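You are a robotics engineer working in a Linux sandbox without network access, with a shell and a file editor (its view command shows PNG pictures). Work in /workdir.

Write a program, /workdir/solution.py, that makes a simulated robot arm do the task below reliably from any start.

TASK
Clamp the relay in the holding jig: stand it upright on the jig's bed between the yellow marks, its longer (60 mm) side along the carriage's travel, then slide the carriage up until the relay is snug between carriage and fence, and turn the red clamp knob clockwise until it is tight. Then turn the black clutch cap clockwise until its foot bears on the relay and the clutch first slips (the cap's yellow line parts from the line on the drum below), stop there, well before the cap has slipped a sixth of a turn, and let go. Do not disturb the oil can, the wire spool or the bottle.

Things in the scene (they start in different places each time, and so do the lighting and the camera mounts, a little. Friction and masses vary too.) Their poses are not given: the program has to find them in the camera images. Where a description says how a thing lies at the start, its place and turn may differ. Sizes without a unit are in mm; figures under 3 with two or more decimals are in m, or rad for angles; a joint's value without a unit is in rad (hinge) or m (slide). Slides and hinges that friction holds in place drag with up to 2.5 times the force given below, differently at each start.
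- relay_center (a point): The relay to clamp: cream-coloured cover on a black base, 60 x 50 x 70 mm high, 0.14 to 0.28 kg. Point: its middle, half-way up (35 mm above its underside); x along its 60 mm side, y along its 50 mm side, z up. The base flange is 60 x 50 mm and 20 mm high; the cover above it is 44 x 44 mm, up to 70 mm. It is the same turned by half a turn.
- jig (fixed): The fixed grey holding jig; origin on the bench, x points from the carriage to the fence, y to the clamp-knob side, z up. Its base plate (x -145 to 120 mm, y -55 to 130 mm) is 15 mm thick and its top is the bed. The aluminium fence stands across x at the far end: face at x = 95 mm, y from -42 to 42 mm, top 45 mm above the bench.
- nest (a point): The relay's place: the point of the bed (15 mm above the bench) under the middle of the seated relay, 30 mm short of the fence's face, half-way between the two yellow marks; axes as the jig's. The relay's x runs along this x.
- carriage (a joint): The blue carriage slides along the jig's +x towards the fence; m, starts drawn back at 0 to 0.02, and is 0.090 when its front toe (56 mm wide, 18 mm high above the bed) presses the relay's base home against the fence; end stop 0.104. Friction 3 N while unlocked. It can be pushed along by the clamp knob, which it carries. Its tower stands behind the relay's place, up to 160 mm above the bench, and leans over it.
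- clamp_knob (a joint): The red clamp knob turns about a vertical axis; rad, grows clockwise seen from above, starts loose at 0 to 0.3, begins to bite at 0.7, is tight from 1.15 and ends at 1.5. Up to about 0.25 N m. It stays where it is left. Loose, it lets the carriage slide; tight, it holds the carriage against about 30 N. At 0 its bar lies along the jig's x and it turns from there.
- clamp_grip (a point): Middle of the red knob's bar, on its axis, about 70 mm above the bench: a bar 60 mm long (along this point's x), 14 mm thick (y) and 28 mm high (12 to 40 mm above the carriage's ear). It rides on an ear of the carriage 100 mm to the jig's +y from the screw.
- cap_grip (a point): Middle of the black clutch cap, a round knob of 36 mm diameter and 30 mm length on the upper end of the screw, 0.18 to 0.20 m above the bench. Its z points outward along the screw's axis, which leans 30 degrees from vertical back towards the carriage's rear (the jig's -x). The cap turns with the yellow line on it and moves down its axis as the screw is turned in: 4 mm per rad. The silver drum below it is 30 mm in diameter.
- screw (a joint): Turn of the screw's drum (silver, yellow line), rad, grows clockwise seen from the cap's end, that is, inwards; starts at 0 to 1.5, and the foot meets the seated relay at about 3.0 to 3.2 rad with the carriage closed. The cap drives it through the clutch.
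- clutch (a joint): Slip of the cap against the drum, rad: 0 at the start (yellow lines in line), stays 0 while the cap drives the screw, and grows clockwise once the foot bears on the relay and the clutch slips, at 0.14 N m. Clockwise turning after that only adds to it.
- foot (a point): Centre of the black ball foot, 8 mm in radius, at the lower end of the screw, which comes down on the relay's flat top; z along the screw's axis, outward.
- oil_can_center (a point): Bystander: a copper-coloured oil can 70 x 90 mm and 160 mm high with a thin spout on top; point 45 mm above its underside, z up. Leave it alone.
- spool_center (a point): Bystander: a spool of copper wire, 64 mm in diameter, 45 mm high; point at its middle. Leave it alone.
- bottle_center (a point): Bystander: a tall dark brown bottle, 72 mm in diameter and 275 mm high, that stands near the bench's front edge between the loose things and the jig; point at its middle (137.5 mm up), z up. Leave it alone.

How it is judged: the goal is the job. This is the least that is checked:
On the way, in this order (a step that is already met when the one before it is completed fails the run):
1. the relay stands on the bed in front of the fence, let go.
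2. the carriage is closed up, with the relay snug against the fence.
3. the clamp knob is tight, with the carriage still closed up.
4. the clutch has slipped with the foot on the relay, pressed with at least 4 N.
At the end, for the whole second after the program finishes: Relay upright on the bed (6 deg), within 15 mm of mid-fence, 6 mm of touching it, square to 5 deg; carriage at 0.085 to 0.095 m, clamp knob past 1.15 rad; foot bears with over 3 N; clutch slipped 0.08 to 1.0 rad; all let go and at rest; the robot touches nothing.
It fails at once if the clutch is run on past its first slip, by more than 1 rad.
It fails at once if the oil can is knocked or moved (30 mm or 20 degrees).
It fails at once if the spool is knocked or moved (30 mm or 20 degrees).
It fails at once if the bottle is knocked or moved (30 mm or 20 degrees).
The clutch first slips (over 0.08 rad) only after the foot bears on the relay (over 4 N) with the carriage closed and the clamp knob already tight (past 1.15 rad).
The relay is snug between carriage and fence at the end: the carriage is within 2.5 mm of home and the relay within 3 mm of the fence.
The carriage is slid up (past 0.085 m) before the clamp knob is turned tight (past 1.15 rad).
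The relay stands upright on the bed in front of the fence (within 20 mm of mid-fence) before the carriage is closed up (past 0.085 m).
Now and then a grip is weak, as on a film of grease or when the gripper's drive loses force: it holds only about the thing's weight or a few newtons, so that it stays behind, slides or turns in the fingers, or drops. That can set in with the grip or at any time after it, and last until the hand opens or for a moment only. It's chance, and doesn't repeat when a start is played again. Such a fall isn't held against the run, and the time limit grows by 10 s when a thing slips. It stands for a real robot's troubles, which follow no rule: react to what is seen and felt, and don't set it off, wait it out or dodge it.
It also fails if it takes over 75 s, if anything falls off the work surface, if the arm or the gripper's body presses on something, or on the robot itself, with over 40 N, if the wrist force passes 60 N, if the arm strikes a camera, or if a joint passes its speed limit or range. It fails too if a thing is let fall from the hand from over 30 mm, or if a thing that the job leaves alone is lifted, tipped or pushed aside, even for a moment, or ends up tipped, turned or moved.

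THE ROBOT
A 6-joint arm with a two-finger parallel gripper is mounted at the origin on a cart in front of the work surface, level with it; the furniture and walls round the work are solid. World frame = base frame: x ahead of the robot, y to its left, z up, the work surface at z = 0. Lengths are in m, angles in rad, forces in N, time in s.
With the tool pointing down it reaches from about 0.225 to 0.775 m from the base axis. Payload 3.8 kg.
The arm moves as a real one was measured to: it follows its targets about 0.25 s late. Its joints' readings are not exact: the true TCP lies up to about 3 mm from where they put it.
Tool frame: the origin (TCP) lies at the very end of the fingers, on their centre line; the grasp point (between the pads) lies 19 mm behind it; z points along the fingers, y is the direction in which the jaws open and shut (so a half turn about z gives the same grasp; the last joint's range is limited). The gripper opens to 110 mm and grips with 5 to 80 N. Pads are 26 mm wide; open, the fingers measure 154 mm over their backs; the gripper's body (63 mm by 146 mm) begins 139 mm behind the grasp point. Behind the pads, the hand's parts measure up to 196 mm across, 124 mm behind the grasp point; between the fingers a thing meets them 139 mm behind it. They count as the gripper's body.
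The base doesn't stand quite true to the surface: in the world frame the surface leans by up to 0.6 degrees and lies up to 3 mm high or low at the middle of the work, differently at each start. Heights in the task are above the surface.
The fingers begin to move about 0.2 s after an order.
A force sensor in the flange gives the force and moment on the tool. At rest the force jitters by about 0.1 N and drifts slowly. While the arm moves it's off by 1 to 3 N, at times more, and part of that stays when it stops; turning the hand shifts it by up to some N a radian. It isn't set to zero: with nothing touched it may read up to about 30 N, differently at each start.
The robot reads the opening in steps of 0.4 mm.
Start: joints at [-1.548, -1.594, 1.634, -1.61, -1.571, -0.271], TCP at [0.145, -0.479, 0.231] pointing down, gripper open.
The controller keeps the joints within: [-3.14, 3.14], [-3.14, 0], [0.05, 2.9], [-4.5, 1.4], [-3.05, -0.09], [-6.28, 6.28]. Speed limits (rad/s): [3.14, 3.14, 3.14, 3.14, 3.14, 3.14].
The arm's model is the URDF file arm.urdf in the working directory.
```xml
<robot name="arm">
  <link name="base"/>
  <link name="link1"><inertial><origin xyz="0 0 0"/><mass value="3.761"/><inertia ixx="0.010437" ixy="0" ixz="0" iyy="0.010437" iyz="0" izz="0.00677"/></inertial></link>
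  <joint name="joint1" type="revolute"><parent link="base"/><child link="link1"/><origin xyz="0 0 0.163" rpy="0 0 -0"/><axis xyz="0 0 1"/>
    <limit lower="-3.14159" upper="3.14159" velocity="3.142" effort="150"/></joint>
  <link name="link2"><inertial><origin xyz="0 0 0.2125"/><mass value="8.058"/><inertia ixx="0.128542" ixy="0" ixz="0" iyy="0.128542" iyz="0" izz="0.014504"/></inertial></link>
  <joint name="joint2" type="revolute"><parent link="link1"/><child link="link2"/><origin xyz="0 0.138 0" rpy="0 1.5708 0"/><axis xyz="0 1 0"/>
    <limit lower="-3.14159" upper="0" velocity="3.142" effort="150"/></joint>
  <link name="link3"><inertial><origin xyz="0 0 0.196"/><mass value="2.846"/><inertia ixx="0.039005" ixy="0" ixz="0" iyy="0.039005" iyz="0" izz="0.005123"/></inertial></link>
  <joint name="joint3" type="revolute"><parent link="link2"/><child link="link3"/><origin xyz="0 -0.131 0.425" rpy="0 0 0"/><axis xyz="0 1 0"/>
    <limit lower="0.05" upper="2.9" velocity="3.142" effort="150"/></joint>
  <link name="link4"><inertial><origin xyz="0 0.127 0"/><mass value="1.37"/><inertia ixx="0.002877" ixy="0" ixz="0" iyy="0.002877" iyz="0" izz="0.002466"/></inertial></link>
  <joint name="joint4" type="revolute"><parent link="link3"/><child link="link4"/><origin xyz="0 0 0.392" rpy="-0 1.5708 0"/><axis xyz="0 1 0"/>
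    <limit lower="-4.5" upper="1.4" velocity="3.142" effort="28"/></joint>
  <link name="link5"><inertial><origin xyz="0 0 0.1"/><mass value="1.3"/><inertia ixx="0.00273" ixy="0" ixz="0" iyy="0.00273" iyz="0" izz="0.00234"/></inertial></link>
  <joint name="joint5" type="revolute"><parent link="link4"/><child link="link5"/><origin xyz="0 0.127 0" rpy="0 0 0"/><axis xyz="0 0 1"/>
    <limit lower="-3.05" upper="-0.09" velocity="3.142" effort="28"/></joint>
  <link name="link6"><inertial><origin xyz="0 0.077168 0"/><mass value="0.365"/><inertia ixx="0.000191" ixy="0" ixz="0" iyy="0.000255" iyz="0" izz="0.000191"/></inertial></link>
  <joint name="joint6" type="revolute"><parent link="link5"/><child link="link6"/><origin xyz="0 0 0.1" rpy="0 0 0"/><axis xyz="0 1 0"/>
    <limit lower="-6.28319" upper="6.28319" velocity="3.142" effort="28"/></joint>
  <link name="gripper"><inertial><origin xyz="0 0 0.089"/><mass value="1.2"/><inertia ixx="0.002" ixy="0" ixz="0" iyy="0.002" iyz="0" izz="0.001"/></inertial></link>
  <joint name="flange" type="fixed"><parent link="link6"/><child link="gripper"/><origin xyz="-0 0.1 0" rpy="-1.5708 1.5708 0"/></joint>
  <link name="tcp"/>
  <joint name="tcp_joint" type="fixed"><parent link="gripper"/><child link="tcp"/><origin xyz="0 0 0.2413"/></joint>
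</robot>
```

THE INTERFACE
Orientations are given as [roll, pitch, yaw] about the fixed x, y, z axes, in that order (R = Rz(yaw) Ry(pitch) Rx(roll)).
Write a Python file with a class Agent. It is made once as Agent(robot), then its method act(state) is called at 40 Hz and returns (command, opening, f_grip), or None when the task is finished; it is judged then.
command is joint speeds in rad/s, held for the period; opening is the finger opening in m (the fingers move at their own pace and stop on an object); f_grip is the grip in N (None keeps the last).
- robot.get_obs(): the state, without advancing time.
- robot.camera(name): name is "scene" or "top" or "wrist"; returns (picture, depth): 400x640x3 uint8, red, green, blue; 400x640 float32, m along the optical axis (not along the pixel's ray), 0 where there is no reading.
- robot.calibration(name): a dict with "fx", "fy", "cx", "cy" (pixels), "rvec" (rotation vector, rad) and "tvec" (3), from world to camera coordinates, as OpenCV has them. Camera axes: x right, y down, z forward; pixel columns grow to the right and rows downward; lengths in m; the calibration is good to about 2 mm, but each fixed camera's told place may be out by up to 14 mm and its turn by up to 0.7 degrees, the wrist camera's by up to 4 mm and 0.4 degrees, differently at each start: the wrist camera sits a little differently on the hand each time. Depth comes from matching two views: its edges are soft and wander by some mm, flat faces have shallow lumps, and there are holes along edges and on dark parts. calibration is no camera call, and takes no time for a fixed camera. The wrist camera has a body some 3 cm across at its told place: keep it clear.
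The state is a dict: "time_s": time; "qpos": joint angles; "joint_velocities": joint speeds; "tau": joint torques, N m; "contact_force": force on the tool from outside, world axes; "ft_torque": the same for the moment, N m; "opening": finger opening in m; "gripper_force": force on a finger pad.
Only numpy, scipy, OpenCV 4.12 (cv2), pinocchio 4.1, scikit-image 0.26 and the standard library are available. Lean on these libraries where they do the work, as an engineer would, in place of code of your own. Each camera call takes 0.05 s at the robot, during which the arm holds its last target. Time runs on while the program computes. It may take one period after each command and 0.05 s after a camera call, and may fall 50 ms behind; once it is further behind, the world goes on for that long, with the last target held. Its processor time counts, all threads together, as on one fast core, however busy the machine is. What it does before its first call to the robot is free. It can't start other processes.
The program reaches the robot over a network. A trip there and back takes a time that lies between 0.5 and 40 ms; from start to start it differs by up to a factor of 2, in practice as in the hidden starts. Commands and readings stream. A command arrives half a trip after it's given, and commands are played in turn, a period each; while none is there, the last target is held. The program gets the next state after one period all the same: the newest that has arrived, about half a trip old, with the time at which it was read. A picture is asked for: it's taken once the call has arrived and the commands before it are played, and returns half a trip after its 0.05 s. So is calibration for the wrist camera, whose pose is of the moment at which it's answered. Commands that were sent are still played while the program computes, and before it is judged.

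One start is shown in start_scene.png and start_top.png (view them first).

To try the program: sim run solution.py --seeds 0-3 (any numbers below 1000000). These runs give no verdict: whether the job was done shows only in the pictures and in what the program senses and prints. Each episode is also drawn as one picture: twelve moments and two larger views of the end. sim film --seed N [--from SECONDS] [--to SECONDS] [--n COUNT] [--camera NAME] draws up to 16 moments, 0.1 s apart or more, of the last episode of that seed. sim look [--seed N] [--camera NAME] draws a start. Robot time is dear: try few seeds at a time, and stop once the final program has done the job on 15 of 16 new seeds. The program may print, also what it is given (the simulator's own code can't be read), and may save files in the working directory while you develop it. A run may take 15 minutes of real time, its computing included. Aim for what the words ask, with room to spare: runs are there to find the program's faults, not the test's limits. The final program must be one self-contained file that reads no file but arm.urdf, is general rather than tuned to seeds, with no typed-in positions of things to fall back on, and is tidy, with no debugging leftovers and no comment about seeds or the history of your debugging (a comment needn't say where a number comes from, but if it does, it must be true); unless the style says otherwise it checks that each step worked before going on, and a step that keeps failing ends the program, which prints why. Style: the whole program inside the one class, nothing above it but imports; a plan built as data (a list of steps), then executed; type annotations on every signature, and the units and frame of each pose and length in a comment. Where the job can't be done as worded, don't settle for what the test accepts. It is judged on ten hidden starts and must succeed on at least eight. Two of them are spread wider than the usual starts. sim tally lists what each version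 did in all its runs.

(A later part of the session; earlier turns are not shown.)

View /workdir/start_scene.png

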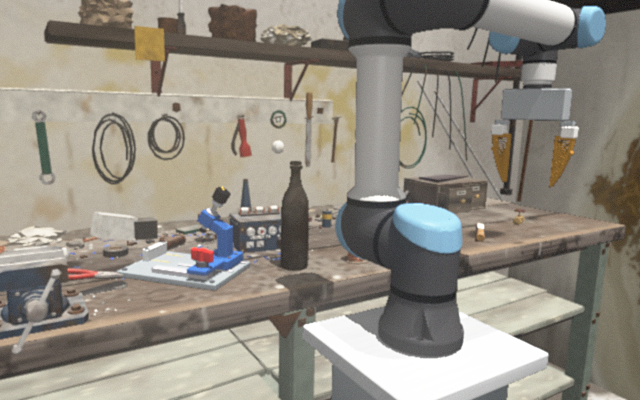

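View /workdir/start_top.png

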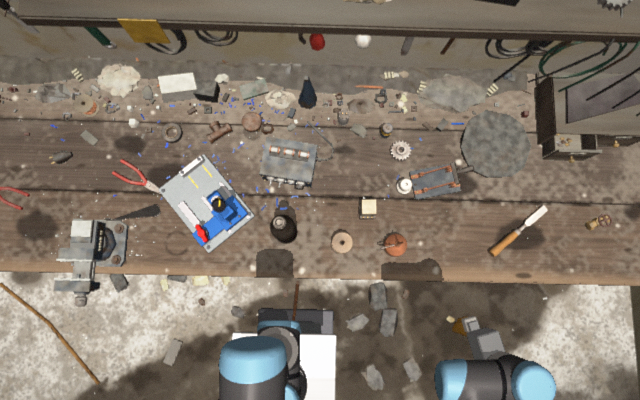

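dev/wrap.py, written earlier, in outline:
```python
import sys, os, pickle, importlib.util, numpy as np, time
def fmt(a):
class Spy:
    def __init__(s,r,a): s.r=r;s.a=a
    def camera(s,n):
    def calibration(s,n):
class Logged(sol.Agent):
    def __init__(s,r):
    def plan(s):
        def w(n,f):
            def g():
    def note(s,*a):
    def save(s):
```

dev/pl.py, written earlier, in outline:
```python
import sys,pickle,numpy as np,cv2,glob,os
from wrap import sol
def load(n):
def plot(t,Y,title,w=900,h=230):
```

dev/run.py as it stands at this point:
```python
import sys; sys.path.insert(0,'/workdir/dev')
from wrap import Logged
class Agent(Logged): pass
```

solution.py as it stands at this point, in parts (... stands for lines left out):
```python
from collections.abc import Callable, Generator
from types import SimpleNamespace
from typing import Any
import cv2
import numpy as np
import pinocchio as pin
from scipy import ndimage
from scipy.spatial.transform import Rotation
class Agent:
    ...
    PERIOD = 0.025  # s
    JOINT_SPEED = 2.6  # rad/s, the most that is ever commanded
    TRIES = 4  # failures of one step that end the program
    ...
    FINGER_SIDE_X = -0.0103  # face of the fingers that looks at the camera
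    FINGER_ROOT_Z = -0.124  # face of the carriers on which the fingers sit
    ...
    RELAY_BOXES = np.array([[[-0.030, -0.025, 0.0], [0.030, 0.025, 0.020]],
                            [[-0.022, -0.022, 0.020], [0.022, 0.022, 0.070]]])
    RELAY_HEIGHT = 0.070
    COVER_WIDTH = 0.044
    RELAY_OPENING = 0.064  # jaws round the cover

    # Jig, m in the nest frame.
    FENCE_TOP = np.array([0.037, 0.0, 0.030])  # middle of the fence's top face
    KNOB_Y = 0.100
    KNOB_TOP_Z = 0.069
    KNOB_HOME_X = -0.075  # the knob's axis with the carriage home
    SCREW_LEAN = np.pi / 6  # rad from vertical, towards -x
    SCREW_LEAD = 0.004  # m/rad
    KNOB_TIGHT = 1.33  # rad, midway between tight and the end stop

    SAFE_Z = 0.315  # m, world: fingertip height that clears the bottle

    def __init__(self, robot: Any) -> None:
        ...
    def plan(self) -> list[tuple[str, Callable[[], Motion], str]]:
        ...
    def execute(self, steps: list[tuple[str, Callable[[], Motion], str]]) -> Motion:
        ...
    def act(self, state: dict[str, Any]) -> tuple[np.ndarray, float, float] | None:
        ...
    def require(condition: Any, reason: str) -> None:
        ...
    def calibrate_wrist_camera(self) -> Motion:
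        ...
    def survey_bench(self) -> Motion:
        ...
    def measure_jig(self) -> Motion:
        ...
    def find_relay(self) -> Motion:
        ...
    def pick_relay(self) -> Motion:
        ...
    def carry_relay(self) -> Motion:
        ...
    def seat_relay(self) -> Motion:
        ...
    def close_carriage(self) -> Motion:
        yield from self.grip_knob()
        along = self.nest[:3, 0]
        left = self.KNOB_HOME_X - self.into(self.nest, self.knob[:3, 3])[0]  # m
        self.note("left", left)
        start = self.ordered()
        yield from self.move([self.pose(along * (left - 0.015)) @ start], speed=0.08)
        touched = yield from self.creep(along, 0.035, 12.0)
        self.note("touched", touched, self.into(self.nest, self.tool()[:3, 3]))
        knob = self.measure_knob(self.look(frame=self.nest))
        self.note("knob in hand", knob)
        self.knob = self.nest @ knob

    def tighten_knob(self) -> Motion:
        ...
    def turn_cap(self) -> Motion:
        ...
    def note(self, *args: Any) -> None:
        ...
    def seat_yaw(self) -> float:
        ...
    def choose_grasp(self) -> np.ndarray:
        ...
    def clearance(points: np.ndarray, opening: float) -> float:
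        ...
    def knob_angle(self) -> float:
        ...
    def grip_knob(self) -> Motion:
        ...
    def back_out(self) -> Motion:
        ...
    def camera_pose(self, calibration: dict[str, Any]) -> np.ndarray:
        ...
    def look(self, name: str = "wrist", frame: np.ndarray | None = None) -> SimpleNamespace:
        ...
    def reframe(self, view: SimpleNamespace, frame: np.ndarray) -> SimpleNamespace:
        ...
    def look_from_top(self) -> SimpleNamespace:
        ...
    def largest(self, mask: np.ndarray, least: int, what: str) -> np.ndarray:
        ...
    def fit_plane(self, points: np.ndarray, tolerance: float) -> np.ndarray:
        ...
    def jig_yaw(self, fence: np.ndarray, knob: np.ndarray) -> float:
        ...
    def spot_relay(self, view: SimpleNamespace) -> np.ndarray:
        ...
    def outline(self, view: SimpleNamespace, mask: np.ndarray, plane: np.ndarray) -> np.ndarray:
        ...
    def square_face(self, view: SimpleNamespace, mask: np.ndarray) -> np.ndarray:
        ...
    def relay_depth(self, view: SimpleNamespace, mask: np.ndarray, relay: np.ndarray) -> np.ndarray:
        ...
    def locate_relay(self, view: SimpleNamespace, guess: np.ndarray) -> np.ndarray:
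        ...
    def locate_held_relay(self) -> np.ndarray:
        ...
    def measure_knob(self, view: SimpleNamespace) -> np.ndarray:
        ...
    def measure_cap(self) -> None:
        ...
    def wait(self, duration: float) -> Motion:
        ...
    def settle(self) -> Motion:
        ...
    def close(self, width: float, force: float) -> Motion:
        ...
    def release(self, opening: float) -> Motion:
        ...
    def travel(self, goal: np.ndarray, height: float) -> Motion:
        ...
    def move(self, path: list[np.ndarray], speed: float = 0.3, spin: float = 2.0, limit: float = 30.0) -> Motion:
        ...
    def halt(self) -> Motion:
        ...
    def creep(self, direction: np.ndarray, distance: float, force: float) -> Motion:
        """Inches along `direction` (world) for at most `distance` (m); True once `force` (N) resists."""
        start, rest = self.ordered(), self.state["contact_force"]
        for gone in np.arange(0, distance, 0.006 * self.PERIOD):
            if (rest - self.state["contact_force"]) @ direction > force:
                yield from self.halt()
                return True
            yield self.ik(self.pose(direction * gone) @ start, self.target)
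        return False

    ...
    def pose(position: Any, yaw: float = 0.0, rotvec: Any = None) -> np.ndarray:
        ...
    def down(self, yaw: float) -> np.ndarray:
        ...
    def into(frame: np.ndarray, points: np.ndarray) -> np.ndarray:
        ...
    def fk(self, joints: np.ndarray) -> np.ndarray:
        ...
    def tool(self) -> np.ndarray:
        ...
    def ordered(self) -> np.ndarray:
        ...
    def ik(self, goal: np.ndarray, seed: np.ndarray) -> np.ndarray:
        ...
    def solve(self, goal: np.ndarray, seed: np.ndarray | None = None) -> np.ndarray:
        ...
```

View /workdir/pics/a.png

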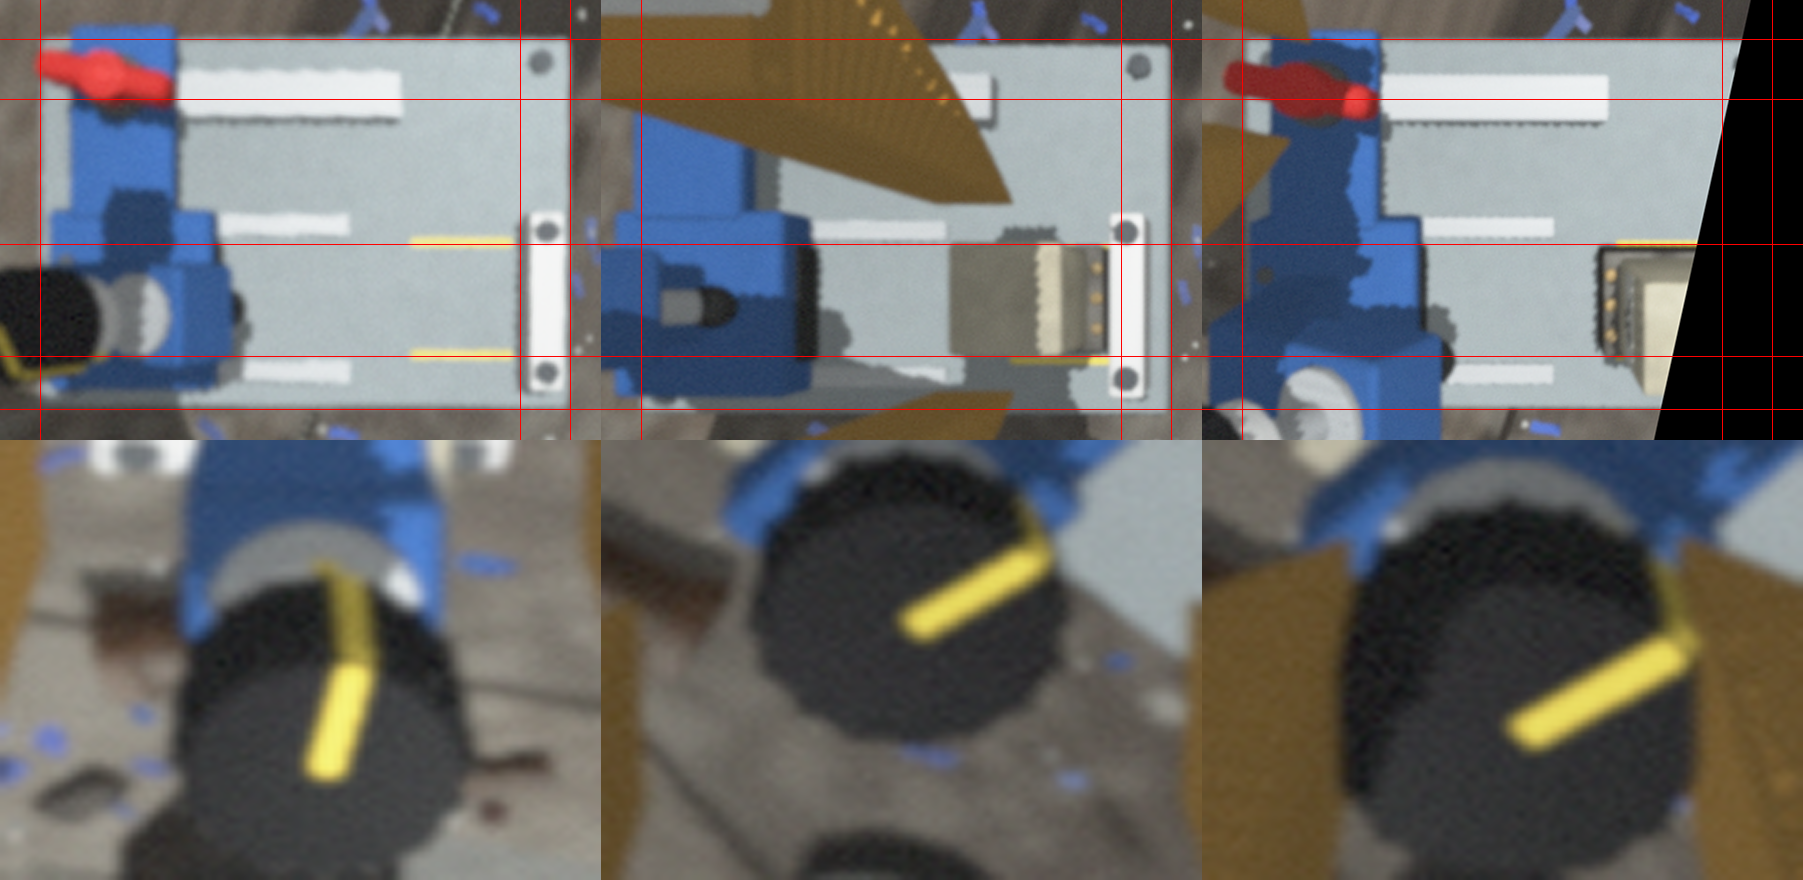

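```bash
cd /workdir; python - <<'E'
s=open('solution.py').read()
s=s.replace("KNOB_HOME_X = -0.075","KNOB_HOME_X = -0.072").replace("left - 0.015","left - 0.008").replace("0.006 * self.PERIOD","0.009 * self.PERIOD").replace("spin=0.8","spin=1.5")
open('solution.py','w').write(s)
E
cat > dev/ex2.py <<'E'
import sys; sys.path.insert(0,'/workdir/dev')
from wrap import *
class Agent(Logged):
    def turn_cap(self):
        self.opening = 0.056
        lean = self.pose([0, 0, 0], rotvec=[0, -self.SCREW_LEAN, 0])
        self.cap = self.nest @ self.pose([-0.076, 0, 0.192]) @ lean
        yield from self.travel(self.cap @ self.pose([0, 0, 0.03]) @ self.down(-0.75), 0.25)
        self.measure_cap(); a0=self.cap_angle; d=self.down(-a0)
        yield from self.move([self.cap @ self.pose([0, 0, 0.01]) @ d, self.cap @ self.pose([0, 0, -0.025]) @ d], speed=0.1, limit=12.0)
        self.tag='grip'
        yield from self.close(0.036, 40.0)
        start = self.ordered(); self.tag='turn'
        for angle in np.arange(0, 4.0-a0, 0.7 * self.PERIOD):
            yield self.ik(start @ self.pose([0, 0, self.SCREW_LEAD * angle], angle), self.target)
        yield from self.settle(); self.look(); self.tag='rel'
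        yield from self.release(0.056); yield from self.wait(.3)
        yield from self.move([self.ordered() @ self.pose([0, 0, -0.055])])
        self.measure_cap(); self.tag='view'
        for tilt in (0.3,0.5):
            yield from self.move([self.cap @ self.pose([0,0,-.03],-3.75) @ self.pose([0,0,0],rotvec=[0,tilt,0]) @ self.pose([0.02, 0, 0.05]) @ self.down(0)])
            self.look()
        self.note('bottle',self.into(self.nest,np.r_[self.bottle,0]),self.target)
        yield from self.move([self.cap @ self.pose([0, 0, 0.03]) @ self.down(-4.0)])
        self.tag='free'; start=self.ordered()
        for angle in np.arange(0, 4.0-a0, 1.5 * self.PERIOD):
            yield self.ik(start @ self.pose([0, 0, 0], -angle), self.target)
        yield from self.settle()
E
sim run dev/ex2.py --seeds 1-3
```

```text
seed 1: ran (48.49 s, 0.05 s of it while the program computed)
  peaks (forces smoothed over 0.04 s; joint_speed as a share of its limit): {'wrist_N': 27.55, 'joint_speed': 0.57}
  printed:
    -- 0.0 calibrate
    -- 0.0 survey
    -- 0.1 measure jig
    -- 3.6 find relay
        5.3 relay [[ 560.3 -159.5   -4.6] [ 0.9 -0.2 41.4]] 7.5898 10.0063
    -- 5.3 pick relay
        5.3 grasp 0 -0.0156 1.0031
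        5.3 grasp 1 -0.0225 2.5740
        5.3 grasp 2 -0.0156 2.1385
        5.3 grasp 3 -0.0225 0.5676
        7.2 relay [[ 560.1 -161.3   -3.9] [ 0.6  0.6 38.3]] 18.1518 23.6086
        7.2 grasp 0 -0.0169 0.0606
        7.2 grasp 1 -0.0252 1.5101
        7.2 grasp 2 -0.0169 3.0810
        7.2 grasp 3 -0.0252 1.6315
        9.6 closed 0.0429 49.9357
        10.5 held [[ 0.   0.  28.1] [-180.   -0. -180.]] [[-0.4  0.  28. ] [ 180.   -0. -180.]]
    -- 10.5 carry relay
    -- 14.1 seat relay
        14.1 held [[-0.4  0.  28. ] [ 180.   -0. -180.]] [[-0.2 -0.  28. ] [ 180.   -0. -180.]]
        17.6 relay [[649.5 237.7   9.7] [ 0.6  0.6 44.5]] 50.7933 58.3274
        17.6 seated [[-3.3  0.2  0.2] [0.1 0.1 0.2]]
    -- 17.6 close carriage
        19.7 knob [[-152.1   99.8   69. ] [  0.   0. -19.]] [[-152.6  100.8   69. ] [  0.    0.  -17.5]]
        21.7 closed 0.0119 49.9997
        21.7 left 0.0806
        26.0 touched True [-71.6  99.8  46.9]
        26.0 knob in hand [[-71.3  99.8  69. ] [  0.    0.  -17.9]]
    -- 26.0 tighten knob
        29.7 knob after [[-72.8  99.3  69. ] [  0.    0.  -75.2]] 1.3120
    -- 29.7 turn cap
        31.7 cap [-76.2  -0.7 189.3] 1.5521 1143 155
        34.1 closed 0.0333 39.9983
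        40.4 cap [-72.5  -0.3 182.3] 3.5658 1178 163
        43.0 bottle [-340.5  -10.3  -12.5] [ -230.4 -1686.5  2499.4 -3226.7 -1037.1  3075.8]
    47.2 s: the relay is clamped.
    saved r1481_23688_2677
seed 2: ran (51.37 s, 0.05 s of it while the program computed)
  peaks (forces smoothed over 0.04 s; joint_speed as a share of its limit): {'wrist_N': 27.81, 'joint_speed': 0.68}
  printed:
    -- 0.0 calibrate
    -- 0.0 survey
    -- 0.1 measure jig
    -- 3.4 find relay
        5.7 relay [[ 667.2 -268.3   -6.4] [  0.5   0.1 -10.5]] 6.6052 8.8861
    -- 5.7 pick relay
        5.7 grasp 0 -0.0202 0.2019
        5.7 grasp 1 -0.0052 1.7728
        5.7 grasp 2 -0.0202 2.9397
        5.7 grasp 3 -0.0052 1.3688
        7.7 relay [[ 667.2 -268.    -6.2] [  0.7  -0.1 -11.5]] 15.7888 22.5866
        7.7 grasp 0 -0.0217 1.5551
        7.7 grasp 1 -0.0053 3.1260
        7.7 grasp 2 -0.0217 1.5865
        7.7 grasp 3 -0.0053 0.0155
        9.9 closed 0.0429 49.9958
        10.8 held [[ 0. -0. 38.] [-180.   -0.   90.]] [[-0.7 -0.  38.1] [180.   0.  90.]]
    -- 10.8 carry relay
    -- 15.5 seat relay
        15.5 held [[-0.7 -0.  38.1] [180.   0.  90.]] [[-0.6 -0.  38. ] [179.8   0.   90. ]]
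        19.2 relay [[595.9 199.1  12.1] [ 0.2 -0.3 21.5]] 42.8270 49.8219
        19.2 seated [[-2.8 -0.  -0.8] [-0.1 -0.1 -0.6]]
    -- 19.2 close carriage
        22.4 knob [[-152.7  100.1   69. ] [  0.    0.  -14.6]] [[-152.3  101.9   69. ] [  0.    0.  -15.6]]
        24.3 closed 0.0119 49.9996
        24.3 left 0.0803
        28.5 touched True [-72.  101.   46.7]
        28.5 knob in hand [[-71.6 101.   69. ] [  0.    0.  -16.2]]
    -- 28.5 tighten knob
        32.3 knob after [[-73.5 100.8  69. ] [  0.    0.  -75.6]] 1.3202
    -- 32.3 turn cap
        34.2 cap [-75.4   0.3 190.1] 1.3199 1078 169
        36.5 closed 0.0333 39.9979
        43.1 cap [-71.6   0.6 181.8] 3.6641 1174 148
        45.7 bottle [-212.8 -129.   -11.6] [  155.5 -1775.6  2603.5 -3370.2 -1657.7  3560.1]
    50.0 s: the relay is clamped.
    saved r1482_23686_679
seed 3: ran (52.76 s, 0.05 s of it while the program computed)
  peaks (forces smoothed over 0.04 s; joint_speed as a share of its limit): {'wrist_N': 37.39, 'joint_speed': 0.67}
  printed:
    -- 0.0 calibrate
    -- 0.0 survey
    -- 0.2 measure jig
    -- 3.4 find relay
        5.1 relay [[ 486.2 -193.2   -6.9] [ 0.7 -0.3  5. ]] 6.6206 8.5825
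    -- 5.1 pick relay
        5.1 grasp 0 -0.0235 0.4749
        5.1 grasp 1 -0.0130 2.0460
        5.1 grasp 2 -0.0235 2.6667
        5.1 grasp 3 -0.0130 1.0956
        7.0 relay [[ 486.6 -195.2   -6. ] [ 0.7 -0.8  3.5]] 17.4500 24.7205
        7.0 grasp 0 -0.0222 1.5508
        7.0 grasp 1 -0.0137 3.1220
        7.0 grasp 2 -0.0222 1.5908
        7.0 grasp 3 -0.0137 0.0196
        9.3 closed 0.0429 49.9041
        10.2 held [[ 0.  0. 38.] [-180.    0.   90.]] [[-0.2 -0.  37.9] [179.8   0.   90. ]]
    -- 10.2 carry relay
    -- 14.9 seat relay
        14.9 held [[-0.2 -0.  37.9] [179.8   0.   90. ]] [[-0.5 -0.  37.9] [179.7   0.   90. ]]
        18.4 relay [[610.7 194.8  10.8] [-0.3 -0.3 36.1]] 40.3950 47.5671
        18.4 seated [[-3.5 -0.8  0.4] [-0.4  0.2  1.8]]
    -- 18.4 close carriage
        21.4 knob [[-144.9   99.9   69. ] [ 0.   0.  -4.1]] [[-142.5   99.7   69. ] [ 0.   0.  -5.1]]
        23.3 closed 0.0119 49.9996
        23.3 left 0.0705
        27.4 touched True [-71.4  98.9  46.8]
        27.4 knob in hand [[-71.3  99.1  69. ] [ 0.   0.  -5.2]]
    -- 27.4 tighten knob
        31.4 knob after [[-72.7  97.8  69. ] [  0.    0.  -76.1]] 1.3289
    -- 31.4 turn cap
        33.5 cap [-77.5  -1.6 193.4] 0.3151 1184 159
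        35.7 closed 0.0330 39.9981
        43.7 cap [-72.4  -1.5 182.7] 4.0245 1220 150
        46.4 bottle [-315.5  -79.1   -7.8] [ -227.2 -1851.1  2652.7 -3291.9 -1167.8  3209.1]
    51.4 s: the relay is clamped.
    saved r1483_23689_8307
seed 1 drawn, picture: /workdir/pics/film_19_1.png
seed 2 drawn, picture: /workdir/pics/film_19_2.png
seed 3 drawn, picture: /workdir/pics/film_19_3.png
3 run
```

```bash
cd /workdir; cat > dev/p3.py <<'E'
from pl import *
I=[];J=[]
for n,a0 in eval(sys.argv[1]):
    D=load(n);t=D['t'];m=D['tag']=='turn';f=D['tag']=='free';q0=D['q'][m,5][0]
    a=D['q'][:,5]-q0+a0
    o=np.argsort(a[f]);base=lambda y:np.interp(a[m],a[f][o],y[f][o])
    g=np.where(D['tag']=='grip')[0][0]
    I+=[plot(a[m],np.c_[D['Mt'][m,2],base(D['Mt'][:,2])],'Mz, free',620,300),plot(a[m],np.c_[D['Ft'][m,2],base(D['Ft'][:,2]),D['gf'][m]/4],'Fz, free, grip/4',620,300),plot(a[m],np.c_[D['Mt'][m,0]-base(D['Mt'][:,0]),D['Mt'][m,1]-base(D['Mt'][:,1])]/.24,'lateral',620,300)]
    r=D['tag']=='rel';print(n,'before grip',D['Mt'][g,2],D['Ft'][g,2],'rel',D['Mt'][r,2][[0,1,2,18,19,20]]*1000,D['Ft'][r,2][[0,19]])
    J+=[cv2.resize(s[2][y:y+110,265:375,::-1],None,fx=4,fy=4,interpolation=cv2.INTER_CUBIC) for s,y in zip(D['shots'][-4:],(190,170,150,150))]
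grid(I,3);grid(J,4,'b')
E
python dev/p3.py "[('r1481',1.552),('r1482',1.32),('r1483',.315)]"
```

View /workdir/pics/a.png

View /workdir/pics/b.png

```text
r1481 before grip -0.12734831822631035 1.137695490921753 rel [-26.3 -21.6 -17.2 297.8 304.  300.7] [-15.    1.3]
r1482 before grip 0.04175384149282749 19.781775382992578 rel [-75.2 -81.5 -84.9 109.4  98.   86.1] [-7.2 19. ]
r1483 before grip -0.007533167050162461 2.1226918173098466 rel [-155.6 -140.1 -143.6  -14.3    1.     1.6] [-34.    2.2]
```

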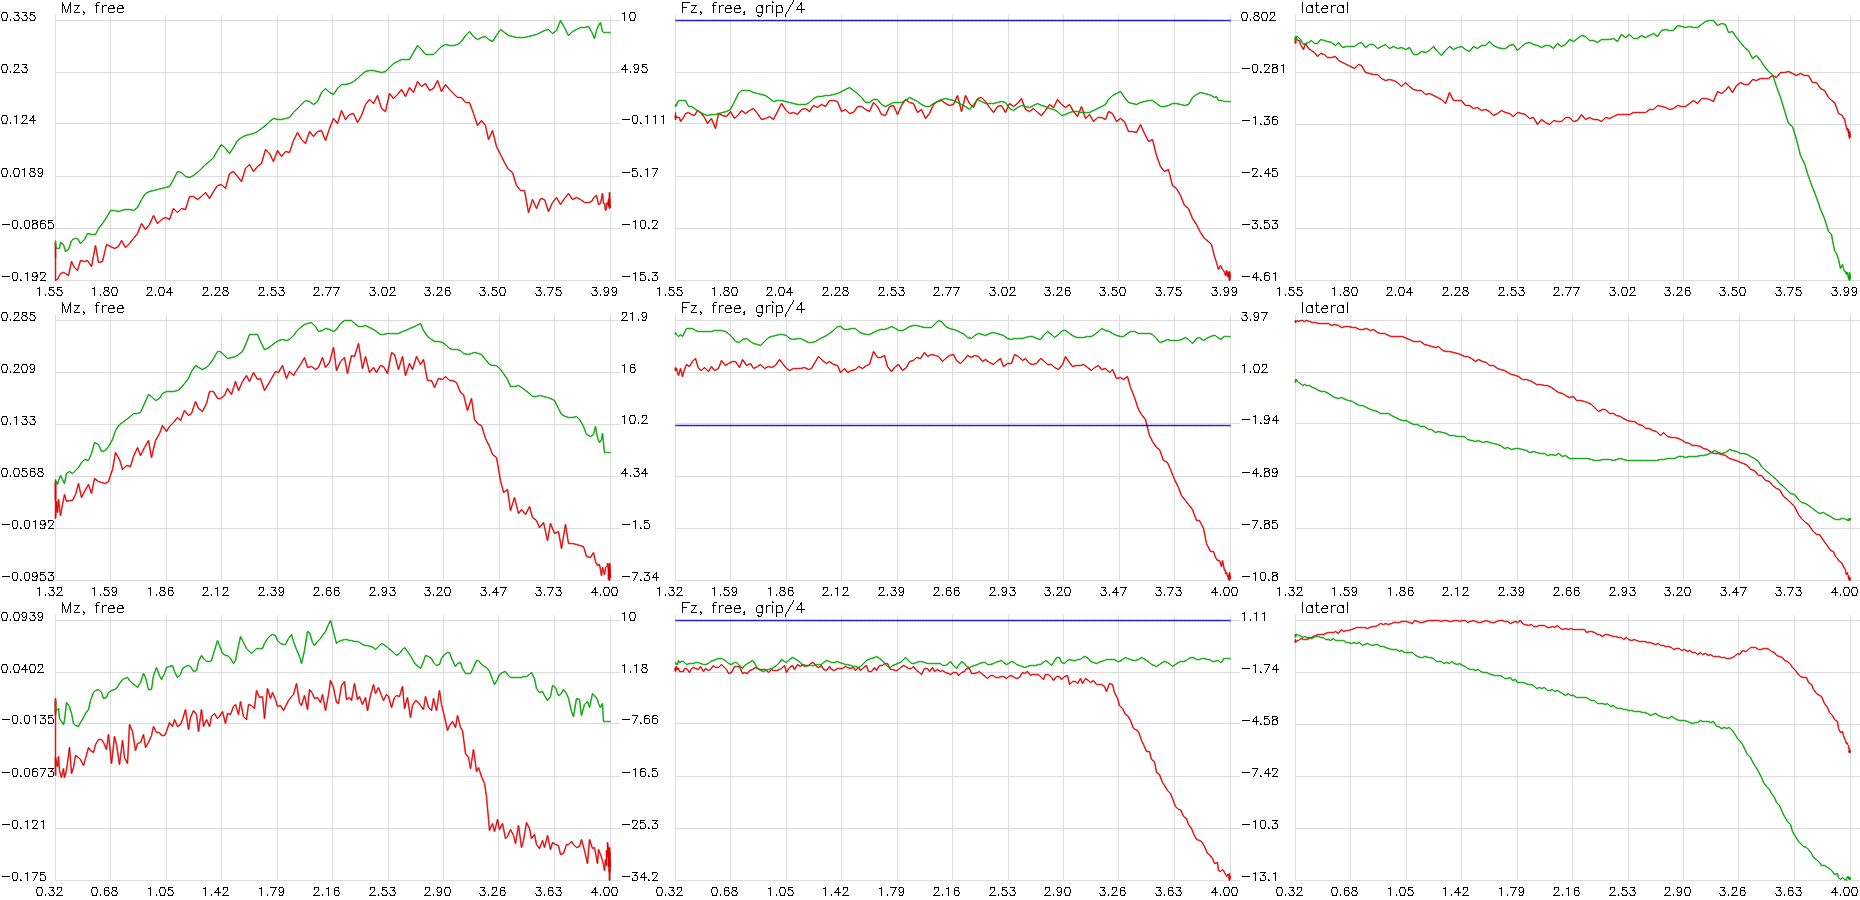

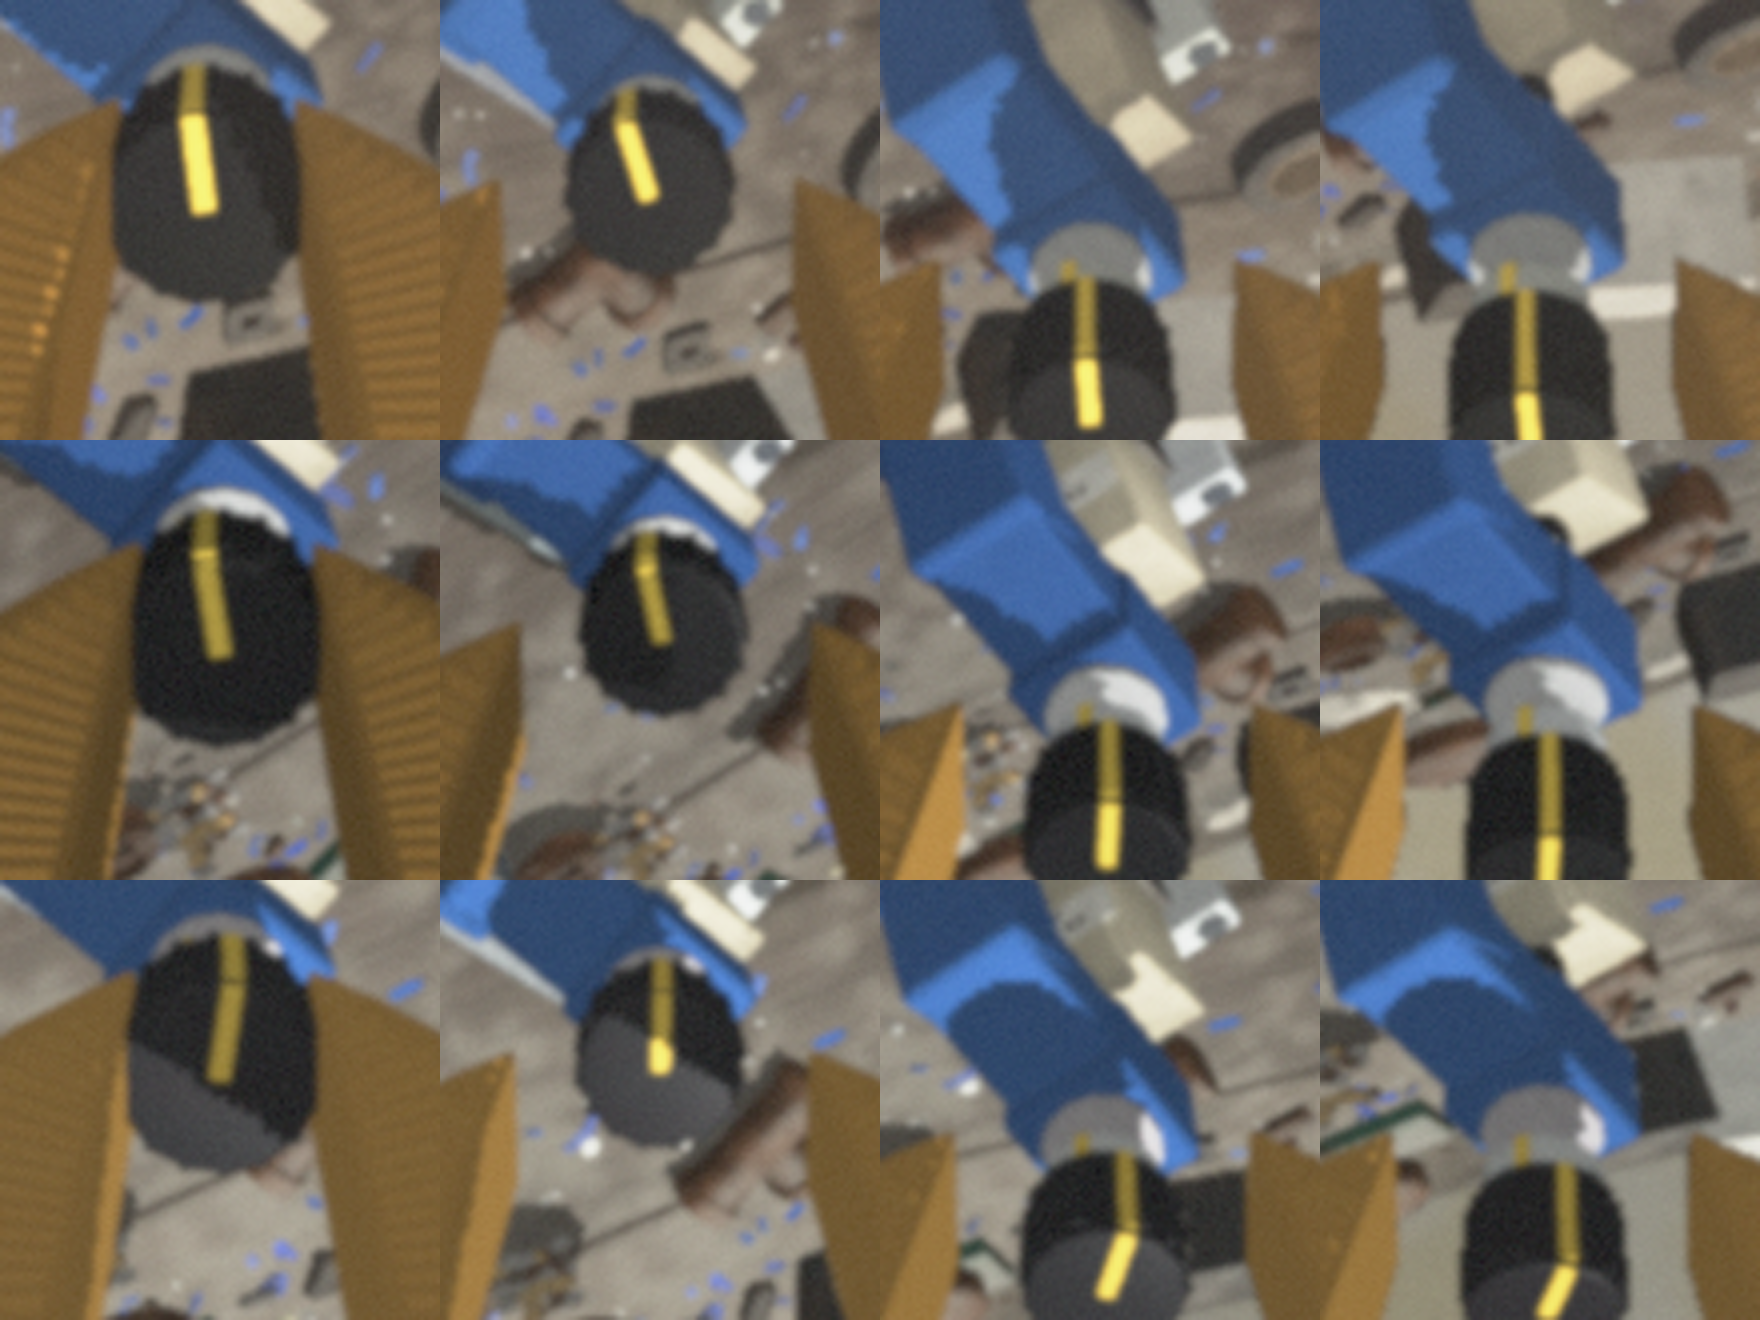

